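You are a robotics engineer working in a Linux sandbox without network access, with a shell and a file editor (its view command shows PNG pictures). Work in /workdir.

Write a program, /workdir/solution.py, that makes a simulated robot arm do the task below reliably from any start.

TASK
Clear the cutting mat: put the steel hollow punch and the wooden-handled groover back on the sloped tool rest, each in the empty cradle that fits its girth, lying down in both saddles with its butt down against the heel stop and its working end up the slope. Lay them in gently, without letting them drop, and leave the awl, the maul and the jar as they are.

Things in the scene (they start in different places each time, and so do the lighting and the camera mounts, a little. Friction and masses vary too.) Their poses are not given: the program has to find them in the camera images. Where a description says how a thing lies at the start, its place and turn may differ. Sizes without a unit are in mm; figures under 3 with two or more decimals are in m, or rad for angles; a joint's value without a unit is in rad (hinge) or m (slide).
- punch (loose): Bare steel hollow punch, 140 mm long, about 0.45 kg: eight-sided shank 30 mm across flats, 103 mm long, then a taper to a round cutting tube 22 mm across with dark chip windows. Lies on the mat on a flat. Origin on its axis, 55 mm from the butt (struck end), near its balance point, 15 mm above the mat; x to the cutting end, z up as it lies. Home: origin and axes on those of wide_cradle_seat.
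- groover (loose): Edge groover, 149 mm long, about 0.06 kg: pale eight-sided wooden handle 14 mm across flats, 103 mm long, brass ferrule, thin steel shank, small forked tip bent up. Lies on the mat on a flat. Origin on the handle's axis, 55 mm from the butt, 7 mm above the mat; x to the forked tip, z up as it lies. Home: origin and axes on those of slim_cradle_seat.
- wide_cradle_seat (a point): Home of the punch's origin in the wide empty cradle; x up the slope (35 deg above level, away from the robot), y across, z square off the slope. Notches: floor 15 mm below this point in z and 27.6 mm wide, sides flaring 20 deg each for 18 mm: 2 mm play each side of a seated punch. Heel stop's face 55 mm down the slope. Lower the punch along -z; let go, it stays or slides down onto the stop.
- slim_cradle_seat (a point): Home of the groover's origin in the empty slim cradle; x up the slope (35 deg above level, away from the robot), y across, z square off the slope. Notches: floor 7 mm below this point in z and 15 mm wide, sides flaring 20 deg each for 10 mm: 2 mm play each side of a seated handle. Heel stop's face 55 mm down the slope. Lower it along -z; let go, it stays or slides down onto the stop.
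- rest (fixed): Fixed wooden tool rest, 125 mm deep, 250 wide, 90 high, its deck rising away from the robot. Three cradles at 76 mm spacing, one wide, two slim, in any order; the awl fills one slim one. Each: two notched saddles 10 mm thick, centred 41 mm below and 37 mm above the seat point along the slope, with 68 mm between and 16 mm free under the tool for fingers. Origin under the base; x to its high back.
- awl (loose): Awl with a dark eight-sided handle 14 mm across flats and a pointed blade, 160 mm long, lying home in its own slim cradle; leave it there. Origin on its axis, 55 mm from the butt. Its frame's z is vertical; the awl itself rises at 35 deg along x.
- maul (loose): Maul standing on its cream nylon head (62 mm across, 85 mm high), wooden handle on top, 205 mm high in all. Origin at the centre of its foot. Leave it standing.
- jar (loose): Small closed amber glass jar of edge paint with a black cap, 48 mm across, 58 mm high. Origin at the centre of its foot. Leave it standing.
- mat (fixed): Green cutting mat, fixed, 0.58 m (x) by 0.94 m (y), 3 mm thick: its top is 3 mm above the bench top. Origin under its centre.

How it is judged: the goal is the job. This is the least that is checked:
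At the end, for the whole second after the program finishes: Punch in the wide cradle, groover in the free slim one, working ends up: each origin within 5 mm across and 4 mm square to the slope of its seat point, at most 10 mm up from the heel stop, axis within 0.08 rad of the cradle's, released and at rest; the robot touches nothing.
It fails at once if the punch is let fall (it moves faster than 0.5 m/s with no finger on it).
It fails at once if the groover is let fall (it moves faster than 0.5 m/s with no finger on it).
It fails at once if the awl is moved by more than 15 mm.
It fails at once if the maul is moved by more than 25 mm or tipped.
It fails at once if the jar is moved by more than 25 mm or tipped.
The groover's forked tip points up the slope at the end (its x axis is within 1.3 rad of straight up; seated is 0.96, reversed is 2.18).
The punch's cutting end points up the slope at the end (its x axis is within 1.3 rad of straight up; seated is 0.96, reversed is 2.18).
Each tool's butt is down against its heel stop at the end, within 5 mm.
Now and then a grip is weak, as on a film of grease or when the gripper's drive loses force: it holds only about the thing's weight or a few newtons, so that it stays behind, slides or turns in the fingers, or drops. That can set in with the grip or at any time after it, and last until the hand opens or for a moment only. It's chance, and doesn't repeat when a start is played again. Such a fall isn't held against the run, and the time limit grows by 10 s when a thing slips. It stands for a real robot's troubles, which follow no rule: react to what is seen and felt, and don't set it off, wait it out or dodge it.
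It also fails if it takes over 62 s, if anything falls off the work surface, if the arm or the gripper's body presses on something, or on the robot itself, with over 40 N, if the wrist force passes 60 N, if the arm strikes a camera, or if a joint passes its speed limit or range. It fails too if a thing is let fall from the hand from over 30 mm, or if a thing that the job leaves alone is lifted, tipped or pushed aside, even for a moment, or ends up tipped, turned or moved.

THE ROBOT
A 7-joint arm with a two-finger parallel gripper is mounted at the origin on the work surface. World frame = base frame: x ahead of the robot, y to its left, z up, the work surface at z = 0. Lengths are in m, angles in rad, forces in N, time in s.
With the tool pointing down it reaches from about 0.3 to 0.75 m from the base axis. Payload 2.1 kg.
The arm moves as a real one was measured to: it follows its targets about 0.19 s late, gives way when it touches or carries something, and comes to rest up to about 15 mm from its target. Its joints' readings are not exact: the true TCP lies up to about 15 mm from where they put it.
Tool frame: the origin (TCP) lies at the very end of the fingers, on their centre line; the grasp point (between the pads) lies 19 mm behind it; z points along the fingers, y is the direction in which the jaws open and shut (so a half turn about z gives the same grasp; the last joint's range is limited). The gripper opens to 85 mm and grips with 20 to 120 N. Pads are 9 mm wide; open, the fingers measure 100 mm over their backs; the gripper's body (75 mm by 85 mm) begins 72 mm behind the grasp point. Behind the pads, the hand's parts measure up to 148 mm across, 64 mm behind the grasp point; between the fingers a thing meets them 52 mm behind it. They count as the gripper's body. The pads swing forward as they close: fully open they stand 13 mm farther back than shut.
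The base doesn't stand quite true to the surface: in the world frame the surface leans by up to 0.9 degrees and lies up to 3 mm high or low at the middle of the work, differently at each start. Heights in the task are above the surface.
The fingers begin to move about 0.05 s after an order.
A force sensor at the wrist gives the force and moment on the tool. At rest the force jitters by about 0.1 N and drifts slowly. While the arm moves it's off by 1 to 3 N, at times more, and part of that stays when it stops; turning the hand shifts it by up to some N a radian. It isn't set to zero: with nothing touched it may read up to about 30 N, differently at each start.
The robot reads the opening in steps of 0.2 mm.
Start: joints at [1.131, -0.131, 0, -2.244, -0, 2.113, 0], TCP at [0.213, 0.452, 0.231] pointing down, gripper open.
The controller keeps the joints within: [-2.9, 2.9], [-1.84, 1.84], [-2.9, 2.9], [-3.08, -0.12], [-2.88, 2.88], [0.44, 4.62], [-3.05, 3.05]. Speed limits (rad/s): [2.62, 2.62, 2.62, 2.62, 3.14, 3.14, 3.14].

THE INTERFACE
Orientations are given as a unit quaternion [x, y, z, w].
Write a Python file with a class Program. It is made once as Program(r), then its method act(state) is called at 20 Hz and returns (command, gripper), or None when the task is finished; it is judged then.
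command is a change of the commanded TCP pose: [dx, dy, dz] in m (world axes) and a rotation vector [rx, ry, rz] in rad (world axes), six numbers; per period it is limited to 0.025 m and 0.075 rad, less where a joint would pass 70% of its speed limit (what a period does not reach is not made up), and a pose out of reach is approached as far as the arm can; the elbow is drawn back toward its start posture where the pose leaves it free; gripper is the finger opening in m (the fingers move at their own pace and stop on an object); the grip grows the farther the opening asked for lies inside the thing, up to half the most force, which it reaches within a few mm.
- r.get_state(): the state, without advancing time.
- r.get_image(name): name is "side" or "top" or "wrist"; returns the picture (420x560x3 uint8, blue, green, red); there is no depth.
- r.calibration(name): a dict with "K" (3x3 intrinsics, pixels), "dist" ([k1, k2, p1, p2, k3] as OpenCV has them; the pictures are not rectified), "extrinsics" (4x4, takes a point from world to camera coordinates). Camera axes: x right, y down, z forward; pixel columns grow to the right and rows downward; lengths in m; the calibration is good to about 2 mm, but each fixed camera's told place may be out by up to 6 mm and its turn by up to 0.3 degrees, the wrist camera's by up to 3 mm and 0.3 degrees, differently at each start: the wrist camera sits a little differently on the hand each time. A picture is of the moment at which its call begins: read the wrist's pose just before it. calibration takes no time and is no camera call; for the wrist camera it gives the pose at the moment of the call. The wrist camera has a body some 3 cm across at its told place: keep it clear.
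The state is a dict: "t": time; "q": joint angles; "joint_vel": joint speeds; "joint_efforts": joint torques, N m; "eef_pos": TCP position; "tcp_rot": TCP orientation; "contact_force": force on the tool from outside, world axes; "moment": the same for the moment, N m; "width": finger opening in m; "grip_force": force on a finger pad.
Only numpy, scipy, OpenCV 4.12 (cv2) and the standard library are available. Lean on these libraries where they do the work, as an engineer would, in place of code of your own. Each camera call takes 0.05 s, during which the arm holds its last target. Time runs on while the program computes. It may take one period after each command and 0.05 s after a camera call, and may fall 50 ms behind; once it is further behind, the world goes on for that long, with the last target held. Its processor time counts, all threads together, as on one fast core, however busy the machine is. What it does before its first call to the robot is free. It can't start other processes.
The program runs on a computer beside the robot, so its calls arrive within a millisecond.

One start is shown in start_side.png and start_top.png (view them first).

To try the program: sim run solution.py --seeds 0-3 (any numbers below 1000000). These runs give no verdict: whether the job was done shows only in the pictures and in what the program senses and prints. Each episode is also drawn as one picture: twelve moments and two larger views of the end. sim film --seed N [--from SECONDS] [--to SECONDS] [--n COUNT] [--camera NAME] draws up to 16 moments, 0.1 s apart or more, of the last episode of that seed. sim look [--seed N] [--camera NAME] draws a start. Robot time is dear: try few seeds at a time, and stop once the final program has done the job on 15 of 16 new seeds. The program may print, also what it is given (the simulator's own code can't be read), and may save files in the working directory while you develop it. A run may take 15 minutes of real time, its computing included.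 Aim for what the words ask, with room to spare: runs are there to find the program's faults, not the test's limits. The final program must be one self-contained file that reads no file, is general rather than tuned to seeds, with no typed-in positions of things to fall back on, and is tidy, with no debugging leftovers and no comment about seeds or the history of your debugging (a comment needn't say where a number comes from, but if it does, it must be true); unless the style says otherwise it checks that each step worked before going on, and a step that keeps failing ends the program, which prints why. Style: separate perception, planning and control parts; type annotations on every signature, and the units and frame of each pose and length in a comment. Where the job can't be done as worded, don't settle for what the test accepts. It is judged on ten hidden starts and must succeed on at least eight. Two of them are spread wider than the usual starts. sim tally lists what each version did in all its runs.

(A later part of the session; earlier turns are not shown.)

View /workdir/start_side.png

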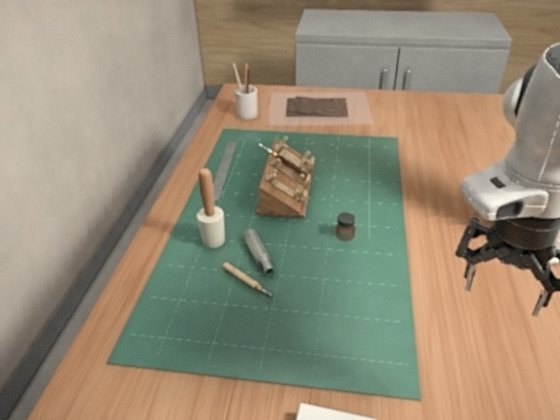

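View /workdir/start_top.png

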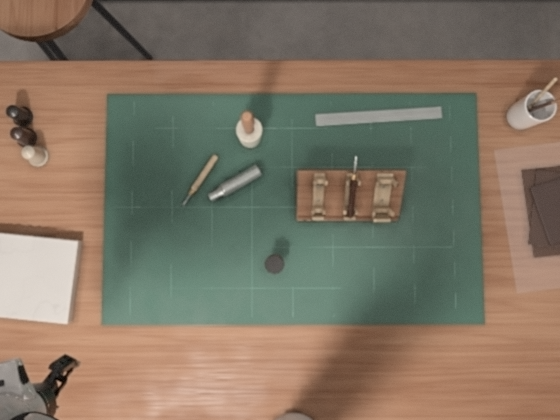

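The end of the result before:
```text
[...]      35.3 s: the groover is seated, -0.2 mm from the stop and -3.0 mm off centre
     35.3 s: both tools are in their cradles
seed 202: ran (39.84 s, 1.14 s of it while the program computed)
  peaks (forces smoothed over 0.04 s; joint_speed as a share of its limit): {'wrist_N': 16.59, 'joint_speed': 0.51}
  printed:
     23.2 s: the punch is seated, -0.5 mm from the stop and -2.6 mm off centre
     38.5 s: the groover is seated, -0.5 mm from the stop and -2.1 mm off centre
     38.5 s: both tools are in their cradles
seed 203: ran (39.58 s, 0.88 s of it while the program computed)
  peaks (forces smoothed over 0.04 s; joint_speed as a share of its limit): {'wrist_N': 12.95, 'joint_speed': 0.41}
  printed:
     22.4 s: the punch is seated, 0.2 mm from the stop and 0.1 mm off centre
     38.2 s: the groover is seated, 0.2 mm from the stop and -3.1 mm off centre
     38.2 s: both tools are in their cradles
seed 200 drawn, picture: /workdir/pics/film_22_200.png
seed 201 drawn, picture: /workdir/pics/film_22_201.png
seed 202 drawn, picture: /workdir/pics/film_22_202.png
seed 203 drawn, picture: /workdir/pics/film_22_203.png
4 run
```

```bash
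cd /workdir && cat > dev/ends.py <<'EOF'
import sys,glob,cv2,numpy as np
ims=[]
for s in sys.argv[1:]:
    f=sorted(glob.glob(f'pics/film_*_{s}.png'),key=lambda p:int(p.split('_')[1]))[-1]
    im=cv2.imread(f);e=im[675:,:600].copy();cv2.putText(e,s,(500,30),0,1,(0,0,255),2);ims.append(cv2.resize(e,None,fx=1.4,fy=1.4,interpolation=cv2.INTER_CUBIC))
cv2.imwrite('ends.png',np.vstack([np.hstack(ims[i:i+2]) for i in range(0,len(ims),2)]))
EOF
python3 dev/ends.py 200 201 202 203
```

View /workdir/ends.png

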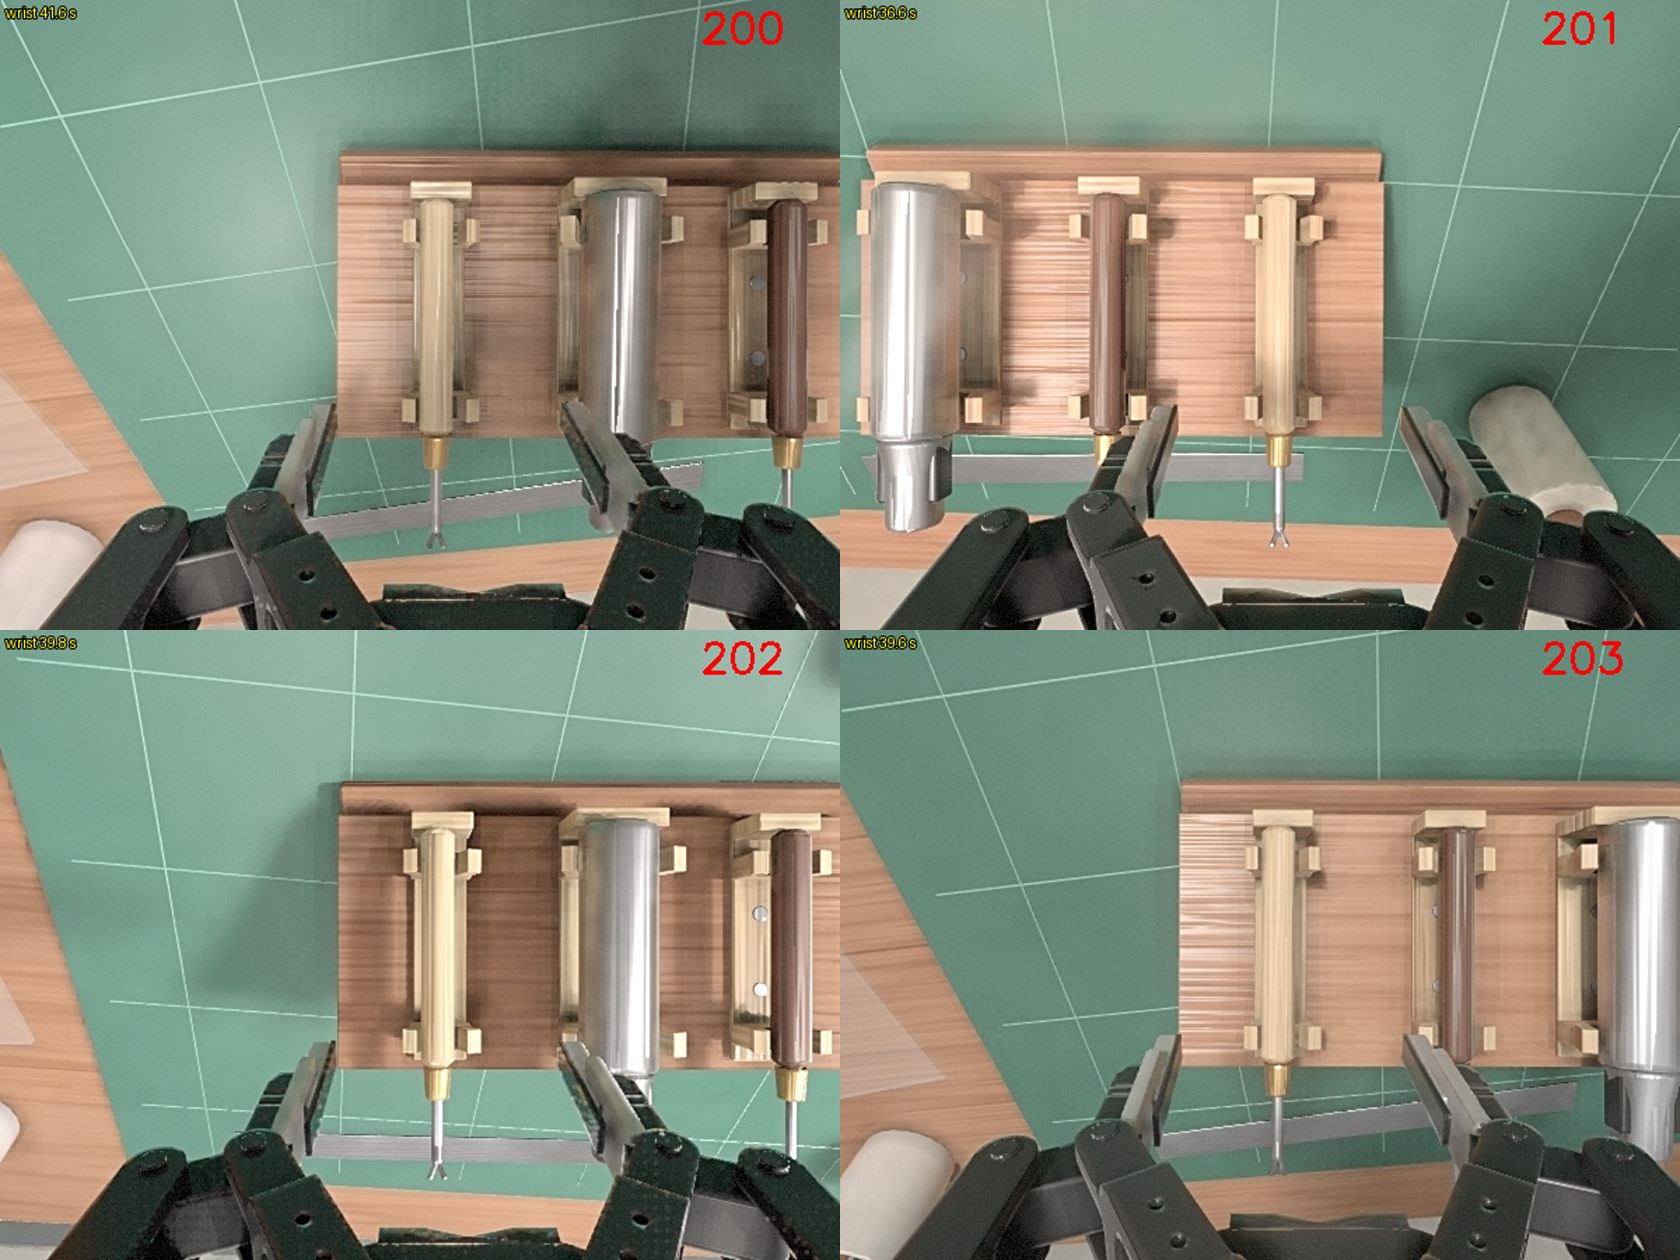

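```bash
cd /workdir && cat dev/desc.py; cat > dev/lat.py <<'EOF'
import sys,pickle;sys.path[:0]=['.','dev']
import numpy as np, solution as S
from scipy.spatial.transform import Rotation as R
np.set_printoptions(precision=1,suppress=True,linewidth=170)
log,_,_,sc=pickle.load(open(f'data/runs/{sys.argv[1]}.pkl','rb'))
a,b=float(sys.argv[2]),float(sys.argv[3]);k=int(sys.argv[4]);T=S.inv(sc.seat(getattr(S,sys.argv[5])));f0=None
for st,ref,o in log[::k]:
    if a<=st['t']<=b and o is not None:
        f=T[:3,:3]@st['contact_force'];f0=f if f0 is None else f0
        H=S.pose(*st['eef_pos']);H[:3,:3]=R.from_quat(st['tcp_rot']).as_matrix()
        print(f"{st['t']:.2f}",S.apply(T,np.array(st['eef_pos']))*1e3,S.apply(T,ref[:3])*1e3,np.degrees(S.unpose(T@H@S.FINGERS_DOWN)[3:]),f-f0,f"w {st['width']*1e3:.1f} g {st['grip_force']:.0f} cmd {o[1]*1e3:.0f}")
EOF
python3 dev/lat.py 13 52 57.5 2 GROOVER;python3 dev/lat.py 13 22 27 2 PUNCH
```

```text
import sys;sys.path[:0]=['dev','.']
from lib import *;from plot import *
import solution as S
rows=[]
for n in sys.argv[1:]:
  log,views,fits,sc=pickle.load(open(f'data/runs/{n}.pkl','rb'))
  t=np.array([l[0]['t'] for l in log]);m=np.array([l[0]['eef_pos'] for l in log]);c=np.array([l[1][:3] for l in log]);F=np.array([l[0]['contact_force'] for l in log]);g=np.array([l[0]['grip_force'] for l in log])
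  R=sc.deck[:3,:3];ends=[i for i in range(1,len(g)) if g[i-1]>30>g[i]];im=[]
  cd=np.array([np.interp(t-.24,t,c[:,i]) for i in range(3)]).T
  for e in (ends*2)[:2]:
    k=(t>t[e]-6.5)&(t<t[e]+.5)
    im.append(np.vstack([plot(t[k],np.c_[(m[k]-m[e-3])@R,((cd[k]-m[e-3])@R)]*1e3,n+' pos xyz=rgb, ref=ymc',900,230,(-10,30)),plot(t[k],(F[k]-F[k][20])@R,'F',900,120,(-5,15))]))
  if im: rows.append(np.hstack(im))
cv2.imwrite('p.png',np.vstack(rows))
Traceback (most recent call last):
  File "/workdir/dev/lat.py", line 6, in <module>
    a,b=float(sys.argv[2]),float(sys.argv[3]);k=int(sys.argv[4]);T=S.inv(sc.seat(getattr(S,sys.argv[5])));f0=None
                                                                         ~~~~~~~^^^^^^^^^^^^^^^^^^^^^^^^
  File "/workdir/solution.py", line 432, in seat
    return self.deck @ pose(0, self.cradle_y[tool], tool.radius)
                               ~~~~~~~~~~~~~^^^^^^
KeyError: Tool(name='groover', radius=0.007, tip=0.094, body_end=0.061, notch=(7.5, 10), grip_depth=0.005, grip_range=0.015, weight=0.6, yellowness=(0.11, 0.6), shape=<solution.Shape object at 0x7fb0d2876850>)
Traceback (most recent call last):
  File "/workdir/dev/lat.py", line 6, in <module>
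    a,b=float(sys.argv[2]),float(sys.argv[3]);k=int(sys.argv[4]);T=S.inv(sc.seat(getattr(S,sys.argv[5])));f0=None
                                                                         ~~~~~~~^^^^^^^^^^^^^^^^^^^^^^^^
  File "/workdir/solution.py", line 432, in seat
    return self.deck @ pose(0, self.cradle_y[tool], tool.radius)
                               ~~~~~~~~~~~~~^^^^^^
KeyError: Tool(name='punch', radius=0.015, tip=0.085, body_end=0.085, notch=(13.8, 18), grip_depth=0.012, grip_range=0.008, weight=4.4, yellowness=(-0.2, 0.07), shape=<solution.Shape object at 0x7fe63b60fcb0>)
```

```bash
cd /workdir && sed -i 's/T=S.inv(sc.seat(getattr(S,sys.argv\[5\])))/T=S.inv(sc.seat([t for t in sc.cradle_y if t.name==sys.argv[5]][0]))/' dev/lat.py; python3 dev/lat.py 13 52.4 57.5 2 groover;python3 dev/lat.py 13 22 27 2 punch
```

```text
52.43 [ 9.4 -1.   4.9] [ 8.  -0.8  9.2] [ 1.3 17.5  0.3] [0. 0. 0.] w 9.8 g 61 cmd 0
52.53 [ 9.4 -0.7  6. ] [ 8.  -0.8  9.2] [ 1.3 17.4  0.3] [-0.1 -0.5 -0.1] w 9.8 g 61 cmd 0
52.63 [ 9.5 -0.5  7.1] [ 8.  -0.8  9.2] [ 1.3 17.4  0.3] [-0.5 -0.3 -0. ] w 9.8 g 61 cmd 0
52.73 [ 9.1 -0.2  7.9] [7.9 0.8 9.1] [ 1.3 17.4  0.3] [-0.2 -0.2 -0. ] w 9.8 g 61 cmd 0
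52.88 [ 8.5 -0.2  8.4] [7.9 0.8 6.6] [ 1.4 17.4  0.4] [-0.1 -0.2  0. ] w 9.8 g 61 cmd 0
52.98 [ 8.3 -0.1  8.4] [7.8 0.8 4.1] [ 1.8 17.5  0.4] [-0.5 -0.2 -0.3] w 9.8 g 61 cmd 0
53.08 [8.3 0.4 8.3] [7.8 0.8 1.6] [ 2.  17.5  0.4] [-0.1 -0.4  0.1] w 9.8 g 61 cmd 0
53.18 [8.2 1.  8.2] [ 7.8  0.8 -0.9] [ 1.9 17.6  0.3] [-0.1 -0.2  0. ] w 9.8 g 61 cmd 0
53.28 [8.1 1.8 8. ] [ 7.8  0.8 -3.4] [ 1.9 17.6  0.3] [-0.  -0.3  0.1] w 9.8 g 61 cmd 0
53.38 [7.6 2.2 7.6] [ 7.8  0.8 -5.9] [ 1.9 17.7  0.3] [ 0.4 -0.4  0.2] w 9.8 g 61 cmd 0
53.48 [6.4 2.3 6.5] [ 7.8  0.8 -8.4] [ 1.8 17.8  0.2] [-0.3 -0.7  0.3] w 9.8 g 61 cmd 0
53.58 [5.3 2.2 4.8] [  7.8   0.8 -10.9] [ 1.7 17.9  0.1] [ 0.  -0.   0.4] w 9.8 g 61 cmd 0
53.68 [4.3 2.4 3. ] [  7.8   0.8 -13.4] [ 1.6 17.9  0.1] [-0.1  0.1  0.2] w 9.8 g 61 cmd 0
53.78 [4.1 2.4 1.1] [  7.8   0.8 -15.9] [ 1.6 17.9  0. ] [-0.  -0.1  0.3] w 9.8 g 61 cmd 0
53.88 [ 5.1  2.  -1. ] [  7.7   0.8 -18.4] [ 1.5 17.9 -0. ] [-0.2 -0.4  0.1] w 9.8 g 61 cmd 0
53.98 [ 6.   1.6 -3.2] [  7.7   0.8 -20.9] [ 1.5 17.8 -0. ] [-0.3 -0.3  1.2] w 9.8 g 62 cmd 0
54.08 [ 6.4  1.1 -3.8] [  7.7   0.8 -18.4] [ 1.5 17.8 -0. ] [-0.9  0.7  7. ] w 9.8 g 62 cmd 0
54.18 [ 6.5  1.  -3.8] [  7.7   0.8 -18.4] [ 1.5 17.8 -0.1] [-1.4  0.7  7. ] w 9.8 g 62 cmd 12
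54.28 [ 6.6  0.9 -4.1] [  6.2   0.8 -18.4] [ 1.4 17.8 -0.1] [-1.1  0.4  5.2] w 12.5 g 19 cmd 12
54.38 [ 6.7  0.8 -4. ] [  3.2   0.8 -18.4] [ 1.4 17.8 -0.1] [-1.   0.4  4.6] w 12.5 g 19 cmd 12
54.48 [ 6.6  0.8 -4. ] [  0.2   0.8 -18.3] [ 1.4 17.8 -0. ] [-0.7  0.5  5.1] w 12.5 g 19 cmd 12
54.58 [ 6.6  0.8 -4.1] [ -2.8   0.8 -18.3] [ 1.4 17.8 -0. ] [-0.5  0.9  5.3] w 12.5 g 19 cmd 12
54.68 [ 6.5  0.8 -4.1] [ -5.8   0.8 -18.3] [ 1.3 17.8  0. ] [0.2 1.  6.4] w 12.5 g 19 cmd 12
54.78 [ 6.4  0.7 -4.2] [ -8.8   0.8 -18.3] [ 1.3 17.7  0. ] [ 1.   1.8 12.1] w 12.5 g 19 cmd 12
54.88 [ 6.3  0.7 -4.2] [-11.8   0.8 -18.3] [ 1.2 17.5 -0. ] [ 1.4  1.8 11.5] w 12.5 g 19 cmd 12
54.98 [ 5.7 -0.1 -4.3] [-14.8   0.8 -18.3] [ 1.2 17.3 -0.2] [ 2.1  1.2 11.4] w 12.5 g 19 cmd 12
55.08 [ 4.2 -1.4 -4.3] [-17.8   0.8 -18.3] [ 1.  17.2 -0.3] [ 2.9  2.6 12. ] w 12.5 g 19 cmd 12
55.18 [ 2.7 -1.3 -4.3] [-20.8   0.8 -18.3] [ 0.9 17.  -0.4] [ 2.8  1.2 11.3] w 12.5 g 19 cmd 12
55.28 [ 0.4 -1.2 -4.3] [-23.8   0.8 -18.2] [ 0.9 17.  -0.5] [ 2.3  0.9 11.1] w 12.5 g 19 cmd 12
55.38 [-0.1 -1.2 -4.4] [-26.8   0.8 -18.2] [ 0.9 16.7 -0.6] [ 4.6  1.7 10.7] w 12.5 g 19 cmd 12
55.48 [-0.1 -1.1 -4.4] [-29.8   0.8 -18.2] [ 0.9 16.4 -0.7] [ 5.4  1.9 10.4] w 12.5 g 19 cmd 12
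55.58 [-0.1 -1.  -4.4] [-32.8   0.8 -18.2] [ 0.9 16.1 -0.8] [ 6.4  1.5 10.6] w 12.5 g 19 cmd 12
55.68 [-0.2 -1.  -4.4] [-21.1   0.2 -13.9] [ 0.8 15.8 -0.9] [ 7.2  1.9 10.4] w 12.5 g 19 cmd 12
55.78 [-0.  -0.9 -4.4] [-6.7 -1.  -5.2] [ 0.8 15.7 -1. ] [5.8 1.4 7.5] w 12.5 g 19 cmd 12
55.88 [ 0.4 -1.  -4.2] [-6.7 -1.  -5.2] [ 0.9 15.6 -1. ] [2.3 0.6 1.7] w 12.5 g 18 cmd 34
55.98 [-0.5 -0.6 -3.9] [-6.7 -1.  -5.2] [ 1.  16.  -0.8] [ 0.4 -0.2  0.8] w 26.1 g 0 cmd 34
56.08 [-1.1 -1.  -3.7] [-6.7 -1.  -5.2] [ 1.1 16.3 -0.7] [ 0.5 -0.1  0.6] w 34.0 g 0 cmd 34
56.18 [-1.3 -1.5 -3.6] [-6.7 -1.  -4.7] [ 1.1 16.4 -0.7] [ 0.2 -0.3  0.6] w 34.0 g 0 cmd 34
56.28 [-1.9 -1.6 -3.5] [-6.7 -1.  -0.2] [ 1.2 16.5 -0.6] [ 0.4 -0.2  0.5] w 34.0 g 0 cmd 34
56.38 [-3.2 -1.3 -3.4] [-6.7 -1.  10.3] [ 1.2 16.8 -0.5] [ 0.3 -0.1  0.5] w 34.0 g 0 cmd 34
56.48 [-3.9 -1.3 -2.2] [-5.5 -0.9 24.3] [ 1.3 17.1 -0.3] [0.1 0.3 0.2] w 34.0 g 0 cmd 34
56.58 [-2.3 -2.2  2.1] [-0.8 -0.5 37.3] [ 1.2 17.2 -0.2] [ 0.7 -0.5  0.2] w 34.0 g 0 cmd 34
56.68 [ 1.2 -3.2 11.2] [ 8.   0.1 48.3] [ 1.1 17.3 -0.2] [0.4 0.1 0.5] w 34.0 g 0 cmd 34
56.78 [ 7.  -3.8 24. ] [16.6  0.8 56.6] [ 1.  17.3 -0.1] [ 0.6 -0.6  1.2] w 34.0 g 0 cmd 34
56.88 [15.2 -3.6 37.8] [21.2  1.1 60.9] [ 0.9 17.1  0. ] [ 1.6 -0.4  1.2] w 34.0 g 0 cmd 34
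56.98 [23.3 -2.5 50.3] [22.3  1.2 61.9] [ 0.7 16.8  0.1] [1.2 0.4 0.7] w 34.0 g 0 cmd 34
57.08 [29.  -1.4 59.3] [22.3  1.2 61.9] [ 0.5 16.6  0.1] [0.3 0.3 0.5] w 34.0 g 0 cmd 70
57.18 [31.4 -0.8 63.5] [22.3  1.2 61.9] [ 0.4 16.6  0.1] [ 0.8 -0.3  1.3] w 47.4 g 0 cmd 70
57.28 [29.9 -0.3 63.8] [22.3  1.2 61.9] [ 0.3 16.7  0.1] [ 0.6 -0.2  0.8] w 62.4 g 0 cmd 70
57.38 [25.8  0.3 62.9] [22.3  1.2 61.9] [ 0.2 17.1  0.2] [-0.2 -0.3  0.4] w 70.0 g 0 cmd 70
57.48 [23.3  0.8 62.4] [22.3  1.2 61.9] [ 0.2 17.3  0.2] [ 0.3 -0.2  0.5] w 70.0 g 0 cmd 70
22.00 [ 9.   1.9 10.3] [ 8.4  1.7 -0.4] [ 1.9 16.8  0.4] [0. 0. 0.] w 27.2 g 62 cmd 0
22.10 [ 8.8  2.5 10.1] [ 8.4  1.7 -2.9] [ 1.7 16.8  0.4] [ 0.2  0.3 -0.1] w 27.2 g 62 cmd 0
22.20 [8.  2.5 9.2] [ 8.4  1.7 -5.4] [ 1.7 16.9  0.4] [ 0.2  0.3 -0.1] w 27.2 g 62 cmd 0
22.30 [7.3 2.3 7.6] [ 8.4  1.8 -7.9] [ 1.6 17.   0.4] [-0.1  0.6  0. ] w 27.2 g 62 cmd 0
22.40 [7.1 2.2 5.4] [  8.4   1.8 -10.4] [ 1.6 17.1  0.4] [0.1 0.4 0.5] w 27.2 g 62 cmd 0
22.50 [7.3 2.2 3.1] [  8.4   1.8 -12.9] [ 1.5 17.2  0.4] [-0.3 -0.2  0.3] w 27.2 g 62 cmd 0
22.60 [7.6 2.1 0.6] [  8.4   1.8 -15.4] [ 1.5 17.2  0.3] [ 0.  -0.   0.4] w 27.2 g 62 cmd 0
22.70 [ 7.6  2.1 -2. ] [  8.4   1.8 -17.9] [ 1.5 17.1  0.3] [-0.   0.6  0.3] w 27.2 g 62 cmd 0
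22.80 [ 7.6  2.  -4.5] [  8.4   1.8 -20.4] [ 1.5 17.1  0.3] [-0.1  0.3  0.2] w 27.2 g 62 cmd 0
22.90 [ 7.8  1.8 -7. ] [  8.4   1.8 -22.9] [ 1.5 17.1  0.2] [-0.4  0.4  0.3] w 27.2 g 62 cmd 0
23.00 [ 8.1  1.8 -9.5] [  8.4   1.8 -25.4] [ 1.4 17.1  0.2] [-0.2  0.3 -0.2] w 27.2 g 62 cmd 0
23.10 [  8.1   1.8 -11.9] [  8.4   1.8 -27.9] [ 1.4 17.   0.2] [-0.5  0.1  1.5] w 27.2 g 62 cmd 0
23.20 [  8.5   1.6 -12.1] [  8.4   1.8 -25.4] [ 1.5 17.   0.2] [-1.3  0.6  6.9] w 27.3 g 62 cmd 0
23.30 [  8.5   1.6 -12.1] [  8.4   1.8 -25.4] [ 1.5 17.   0.2] [-1.2  0.6  7.8] w 27.3 g 63 cmd 28
23.40 [  8.5   1.6 -12.3] [  6.9   1.8 -25.4] [ 1.4 17.   0.2] [-0.7  0.3  5.7] w 28.6 g 30 cmd 28
23.50 [  8.5   1.6 -12.3] [  3.9   1.8 -25.5] [ 1.4 17.   0.2] [-0.6  0.4  6. ] w 28.6 g 30 cmd 28
23.60 [  8.5   1.5 -12.3] [  0.9   1.8 -25.5] [ 1.4 17.   0.2] [-0.7  0.5  6.3] w 28.6 g 30 cmd 28
23.70 [  8.5   1.5 -12.4] [ -2.1   1.8 -25.5] [ 1.4 17.   0.3] [-0.7  0.5  6.3] w 28.6 g 30 cmd 28
23.80 [  8.4   1.5 -12.5] [ -5.1   1.8 -25.5] [ 1.4 17.   0.3] [ 0.   0.9 10.5] w 28.6 g 31 cmd 28
23.90 [  8.3   1.6 -12.5] [ -8.1   1.8 -25.5] [ 1.3 16.8  0.3] [ 0.8  1.2 12.3] w 28.6 g 31 cmd 28
24.00 [  8.3   1.6 -12.5] [-11.1   1.8 -25.5] [ 1.3 16.6  0.2] [ 1.5  0.9 11.9] w 28.6 g 31 cmd 28
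24.10 [  8.    1.5 -12.5] [-14.1   1.8 -25.5] [ 1.3 16.3  0.2] [ 2.2  0.7 11.7] w 28.6 g 31 cmd 28
24.20 [  6.7   0.9 -12.6] [-17.1   1.8 -25.5] [ 1.2 16.1  0.1] [ 2.1  0.7 12.1] w 28.6 g 31 cmd 28
24.30 [  4.4   0.3 -12.6] [-20.1   1.8 -25.5] [ 1.1 16.1 -0. ] [ 2.7  1.4 12.2] w 28.6 g 31 cmd 28
24.40 [  1.8   0.3 -12.6] [-23.1   1.8 -25.5] [ 1.1 16.  -0. ] [ 2.6  1.2 11.9] w 28.6 g 31 cmd 28
24.50 [  0.4   0.3 -12.6] [-26.1   1.9 -25.5] [ 1.  15.8 -0.1] [ 4.   0.9 11.1] w 28.6 g 31 cmd 28
24.60 [  0.5   0.4 -12.7] [-29.1   1.9 -25.5] [ 1.  15.5 -0.2] [ 4.8  1.1 11.1] w 28.6 g 31 cmd 28
24.70 [  0.5   0.5 -12.7] [-32.1   1.9 -25.5] [ 1.  15.2 -0.3] [ 5.8  1.2 10.8] w 28.6 g 31 cmd 28
24.80 [  0.5   0.5 -12.7] [-35.1   1.9 -25.5] [ 1.  14.9 -0.3] [ 6.8  1.3 10.5] w 28.6 g 31 cmd 28
24.90 [  0.5   0.6 -12.7] [-23.6   1.4 -23.2] [ 1.  14.6 -0.4] [ 7.9  1.1 10.5] w 28.6 g 31 cmd 28
25.00 [  0.7   0.6 -12.7] [ -9.7   0.6 -18.7] [ 1.  14.4 -0.4] [6.6 1.2 8. ] w 28.6 g 30 cmd 28
25.10 [  1.1   0.6 -12.6] [ -9.7   0.6 -18.7] [ 1.1 14.4 -0.4] [3.1 0.1 5.8] w 28.6 g 30 cmd 50
25.20 [  1.    0.9 -12.4] [ -9.7   0.6 -18.7] [ 1.3 14.7 -0.3] [2.1 0.1 2.8] w 42.0 g 0 cmd 50
25.30 [  1.9   0.6 -12.2] [ -9.7   0.6 -18.7] [ 1.4 14.8 -0.3] [2.1 0.  2.7] w 50.0 g 0 cmd 50
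25.40 [  2.4   0.2 -12.1] [ -9.7   0.6 -18.2] [ 1.4 14.9 -0.3] [1.8 0.1 3. ] w 50.0 g 0 cmd 50
25.50 [  1.8   0.  -12.1] [ -9.7   0.6 -13.7] [ 1.4 15.  -0.2] [ 1.9 -0.   2.8] w 50.0 g 0 cmd 50
25.60 [ -0.3   0.1 -12.1] [-9.7  0.6 -3.2] [ 1.4 15.4 -0.1] [1.9 0.1 2.7] w 50.0 g 0 cmd 50
25.70 [ -2.9   0.2 -12. ] [-8.8  0.6 10.9] [ 1.5 15.8 -0. ] [2.2 0.5 2.5] w 50.0 g 0 cmd 50
25.80 [ -3.3  -0.1 -10.1] [-4.7  0.7 24.5] [ 1.4 16.2  0. ] [ 1.6 -0.2  1.7] w 50.0 g 0 cmd 50
25.90 [-0.4 -0.7 -3.2] [ 3.   1.1 36.7] [ 1.3 16.3  0.1] [ 0.8 -0.   1.9] w 50.0 g 0 cmd 50
26.00 [ 5.1 -1.1  8.5] [12.2  1.5 48.2] [ 1.2 16.3  0.2] [1.5 0.  2.4] w 50.0 g 0 cmd 50
26.10 [13.1 -0.8 22.5] [19.5  1.8 57.2] [ 1.  16.2  0.3] [ 1.5 -0.1  3.3] w 50.0 g 0 cmd 50
26.20 [21.8  0.2 37. ] [23.2  2.  61.7] [ 0.7 16.1  0.3] [1.9 0.4 3.7] w 50.0 g 0 cmd 50
26.30 [28.9  1.5 49.8] [24.   2.  62.7] [ 0.4 16.   0.4] [2.1 0.4 3.5] w 50.0 g 0 cmd 50
26.40 [33.7  2.4 58.7] [24.   2.  62.7] [ 0.2 15.9  0.4] [ 2.2 -0.   3.6] w 50.0 g 0 cmd 70
26.50 [35.4  2.7 62.9] [24.   2.  62.7] [ 0.1 16.   0.4] [2.3 0.5 3.4] w 63.4 g 0 cmd 70
26.60 [33.7  2.5 63.2] [24.   2.  62.7] [ 0.1 16.2  0.4] [2.  0.4 2.7] w 70.0 g 0 cmd 70
26.70 [29.9  2.3 62.5] [24.   2.  62.7] [ 0.1 16.5  0.4] [1.6 0.1 2.7] w 70.0 g 0 cmd 70
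26.80 [27.1  2.3 62. ] [24.   2.  62.7] [ 0.  16.8  0.4] [ 1.2 -0.1  2.9] w 70.0 g 0 cmd 70
```

```bash
cd /workdir && sim run solution.py --seeds 204-207; python3 dev/ends.py 204 205 206 207
```

View /workdir/ends.png

```text
seed 204: ran (39.87 s, 0.87 s of it while the program computed)
  peaks (forces smoothed over 0.04 s; joint_speed as a share of its limit): {'wrist_N': 12.07, 'joint_speed': 0.55}
  printed:
     20.5 s: the punch is seated, 0.0 mm from the stop and -2.9 mm off centre
     38.5 s: the groover is seated, 0.2 mm from the stop and -0.6 mm off centre
     38.5 s: both tools are in their cradles
seed 205: ran (39.21 s, 1.11 s of it while the program computed)
  peaks (forces smoothed over 0.04 s; joint_speed as a share of its limit): {'wrist_N': 12.1, 'joint_speed': 0.54}
  printed:
     22.7 s: the punch is seated, 0.0 mm from the stop and -2.4 mm off centre
     37.9 s: the groover is seated, 0.0 mm from the stop and -1.0 mm off centre
     37.9 s: both tools are in their cradles
seed 206: ran (39.82 s, 0.87 s of it while the program computed)
  peaks (forces smoothed over 0.04 s; joint_speed as a share of its limit): {'wrist_N': 17.69, 'joint_speed': 0.51}
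  printed:
     20.1 s: the punch is seated, -0.7 mm from the stop and -2.6 mm off centre
     38.5 s: the groover is seated, 0.0 mm from the stop and -2.4 mm off centre
     38.5 s: both tools are in their cradles
seed 207: ran (37.93 s, 0.92 s of it while the program computed)
  peaks (forces smoothed over 0.04 s; joint_speed as a share of its limit): {'wrist_N': 12.4, 'joint_speed': 0.54}
  printed:
     20.1 s: the punch is seated, -0.0 mm from the stop and -2.5 mm off centre
     36.6 s: the groover is seated, 0.5 mm from the stop and -2.1 mm off centre
     36.6 s: both tools are in their cradles
seed 204 drawn, picture: /workdir/pics/film_26_204.png
seed 205 drawn, picture: /workdir/pics/film_26_205.png
seed 206 drawn, picture: /workdir/pics/film_26_206.png
seed 207 drawn, picture: /workdir/pics/film_26_207.png
4 run
```

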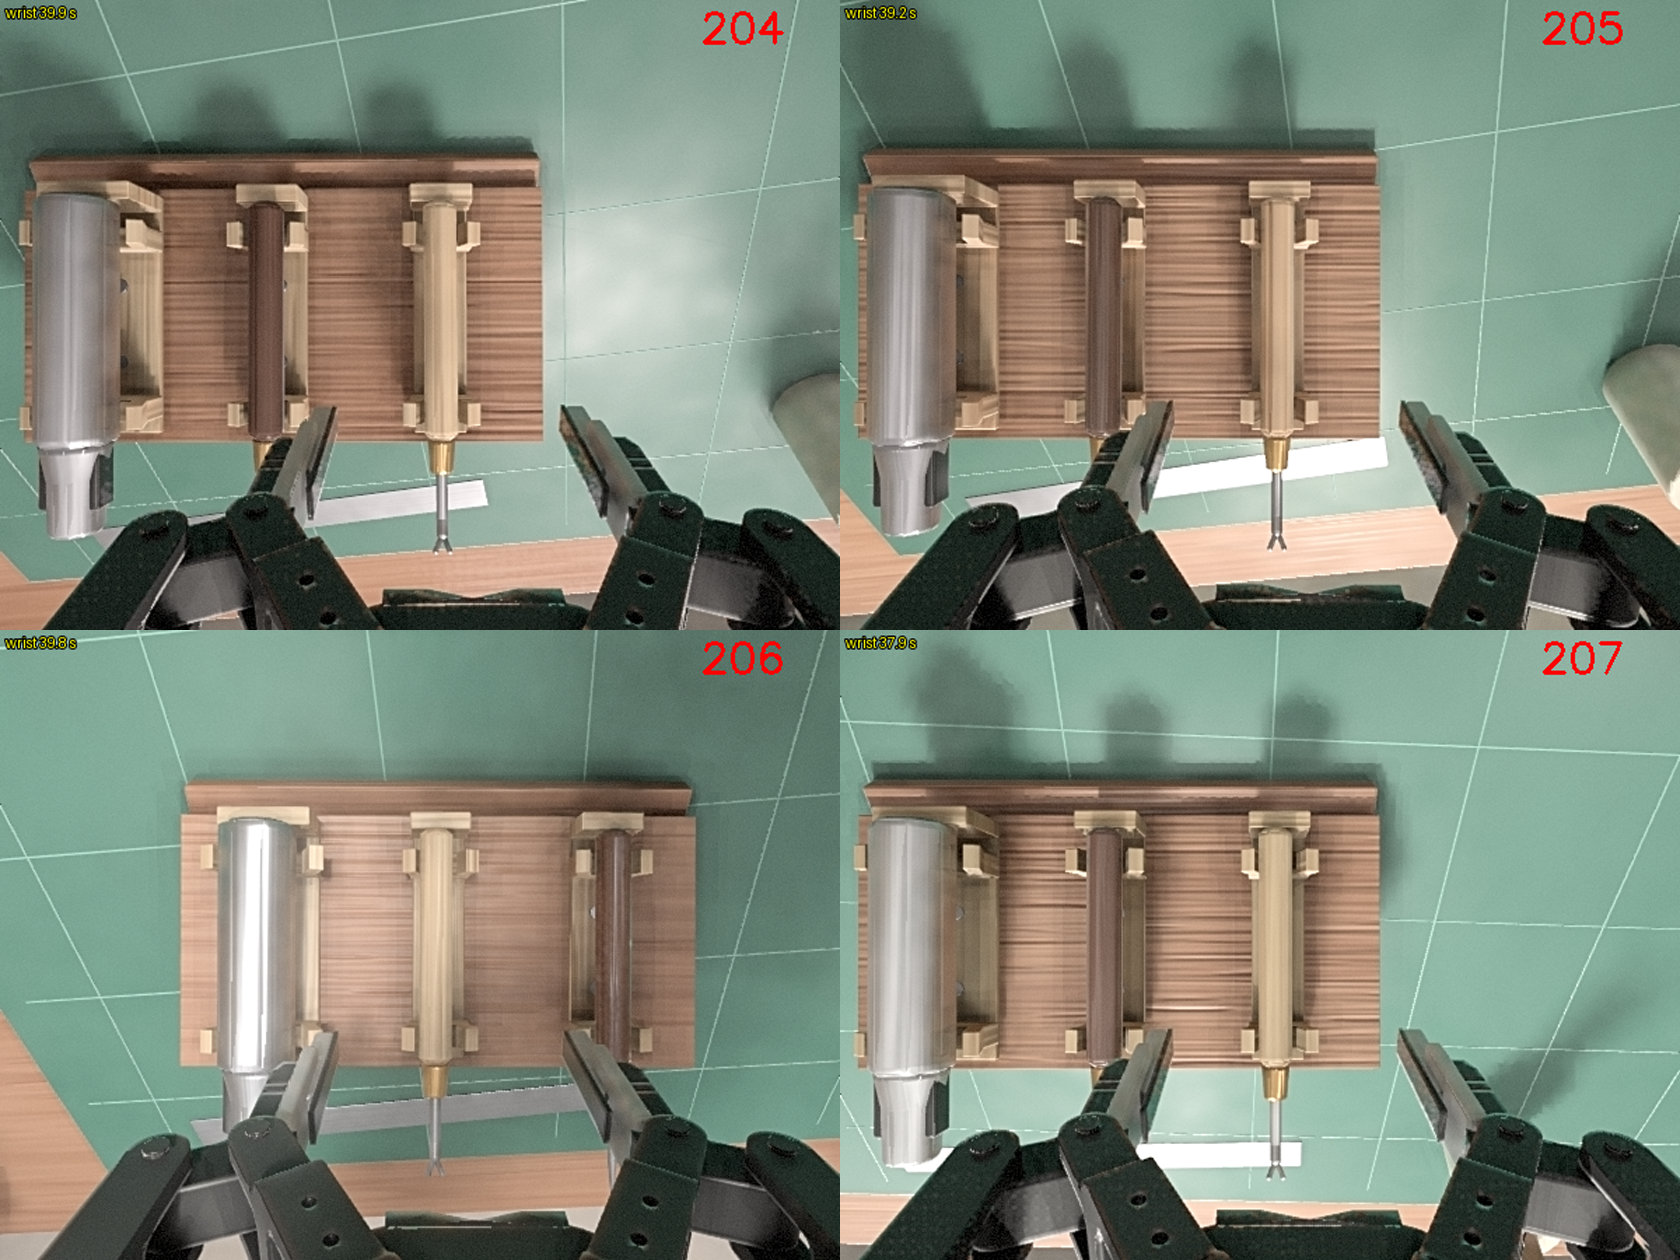

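```bash
cd /workdir && sim run solution.py --seeds 208-211; python3 dev/ends.py 208 209 210 211
```

View /workdir/ends.png

```text
seed 208: ran (37.81 s, 0.86 s of it while the program computed)
  peaks (forces smoothed over 0.04 s; joint_speed as a share of its limit): {'wrist_N': 12.02, 'joint_speed': 0.53}
  printed:
     19.7 s: the punch is seated, 0.5 mm from the stop and -1.5 mm off centre
     36.5 s: the groover is seated, -0.7 mm from the stop and -2.5 mm off centre
     36.5 s: both tools are in their cradles
seed 209: ran (38.55 s, 1.15 s of it while the program computed)
  peaks (forces smoothed over 0.04 s; joint_speed as a share of its limit): {'wrist_N': 12.05, 'joint_speed': 0.53}
  printed:
     21.7 s: the punch is seated, -0.2 mm from the stop and -2.5 mm off centre
     37.2 s: the groover is seated, 0.7 mm from the stop and -0.9 mm off centre
     37.2 s: both tools are in their cradles
seed 210: ran (41.09 s, 1.44 s of it while the program computed)
  peaks (forces smoothed over 0.04 s; joint_speed as a share of its limit): {'wrist_N': 12.44, 'joint_speed': 0.54}
  printed:
     22.1 s: the punch is seated, -0.2 mm from the stop and -2.5 mm off centre
     39.7 s: the groover is seated, -0.5 mm from the stop and -2.0 mm off centre
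     39.7 s: both tools are in their cradles
seed 211: ran (53.31 s, 1.26 s of it while the program computed)
  peaks (forces smoothed over 0.04 s; joint_speed as a share of its limit): {'wrist_N': 13.01, 'joint_speed': 0.53}
  printed:
     21.9 s: the punch is seated, 0.5 mm from the stop and -2.7 mm off centre
     39.7 s: the groover is not seated
     52.0 s: the groover is seated, -0.7 mm from the stop and -0.7 mm off centre
     52.0 s: both tools are in their cradles
seed 208 drawn, picture: /workdir/pics/film_30_208.png
seed 209 drawn, picture: /workdir/pics/film_30_209.png
seed 210 drawn, picture: /workdir/pics/film_30_210.png
seed 211 drawn, picture: /workdir/pics/film_30_211.png
4 run
```

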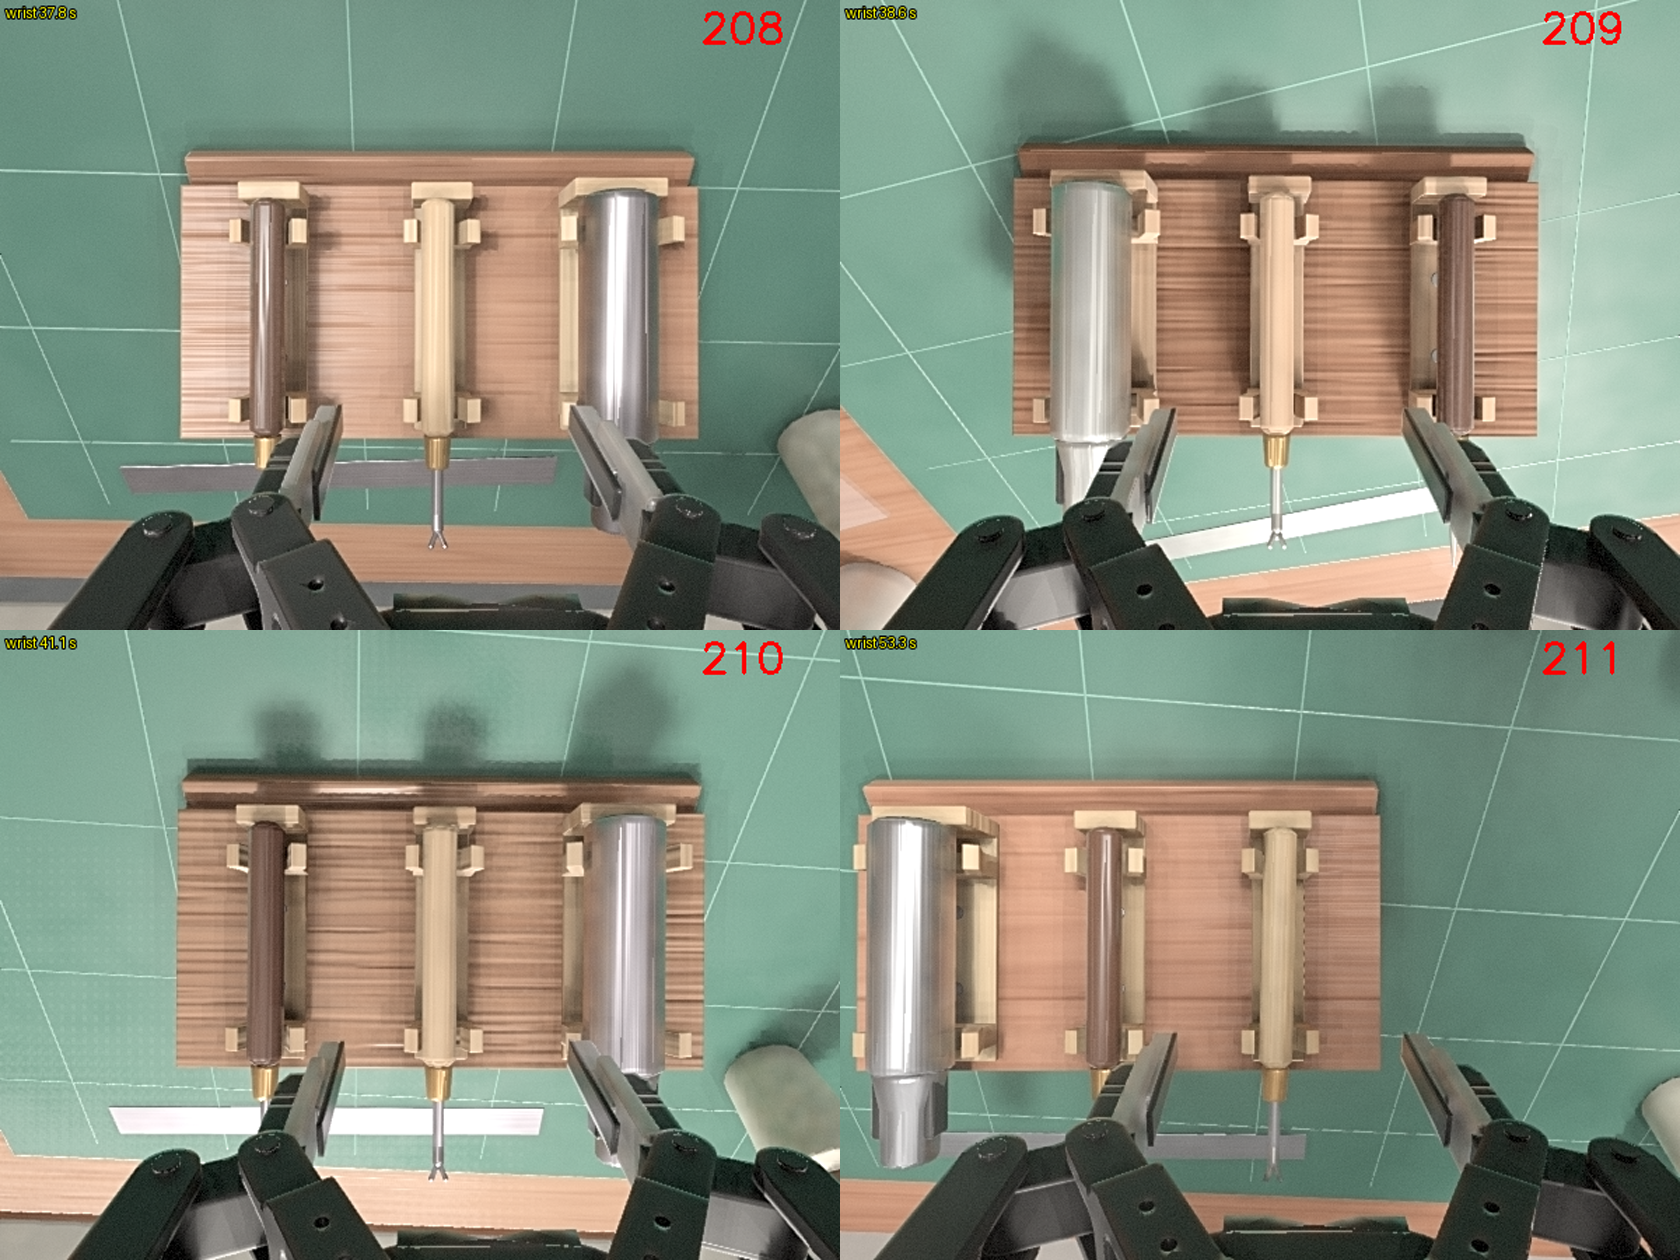

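```bash
cd /workdir && sim film --seed 211 --from 34.2 --to 39.8 --n 12 --camera wrist; sim tally | tail -3
```

```text
picture: /workdir/pics/part_4_211.png
version 5, dev/faultA.py: 1 runs, on seeds 5; peak wrist force 12 N, highest fall 0 mm, largest shift of a thing to be left alone 0 mm
version 6, dev/faultB.py: 1 runs, on seeds 6; peak wrist force 16 N, highest fall 1 mm, largest shift of a thing to be left alone 0 mm
version 7, solution.py as it stands: 12 runs, on seeds 200-211; peak wrist force 18 N, highest fall 0 mm, largest shift of a thing to be left alone 0 mm
```

View /workdir/pics/part_4_211.png

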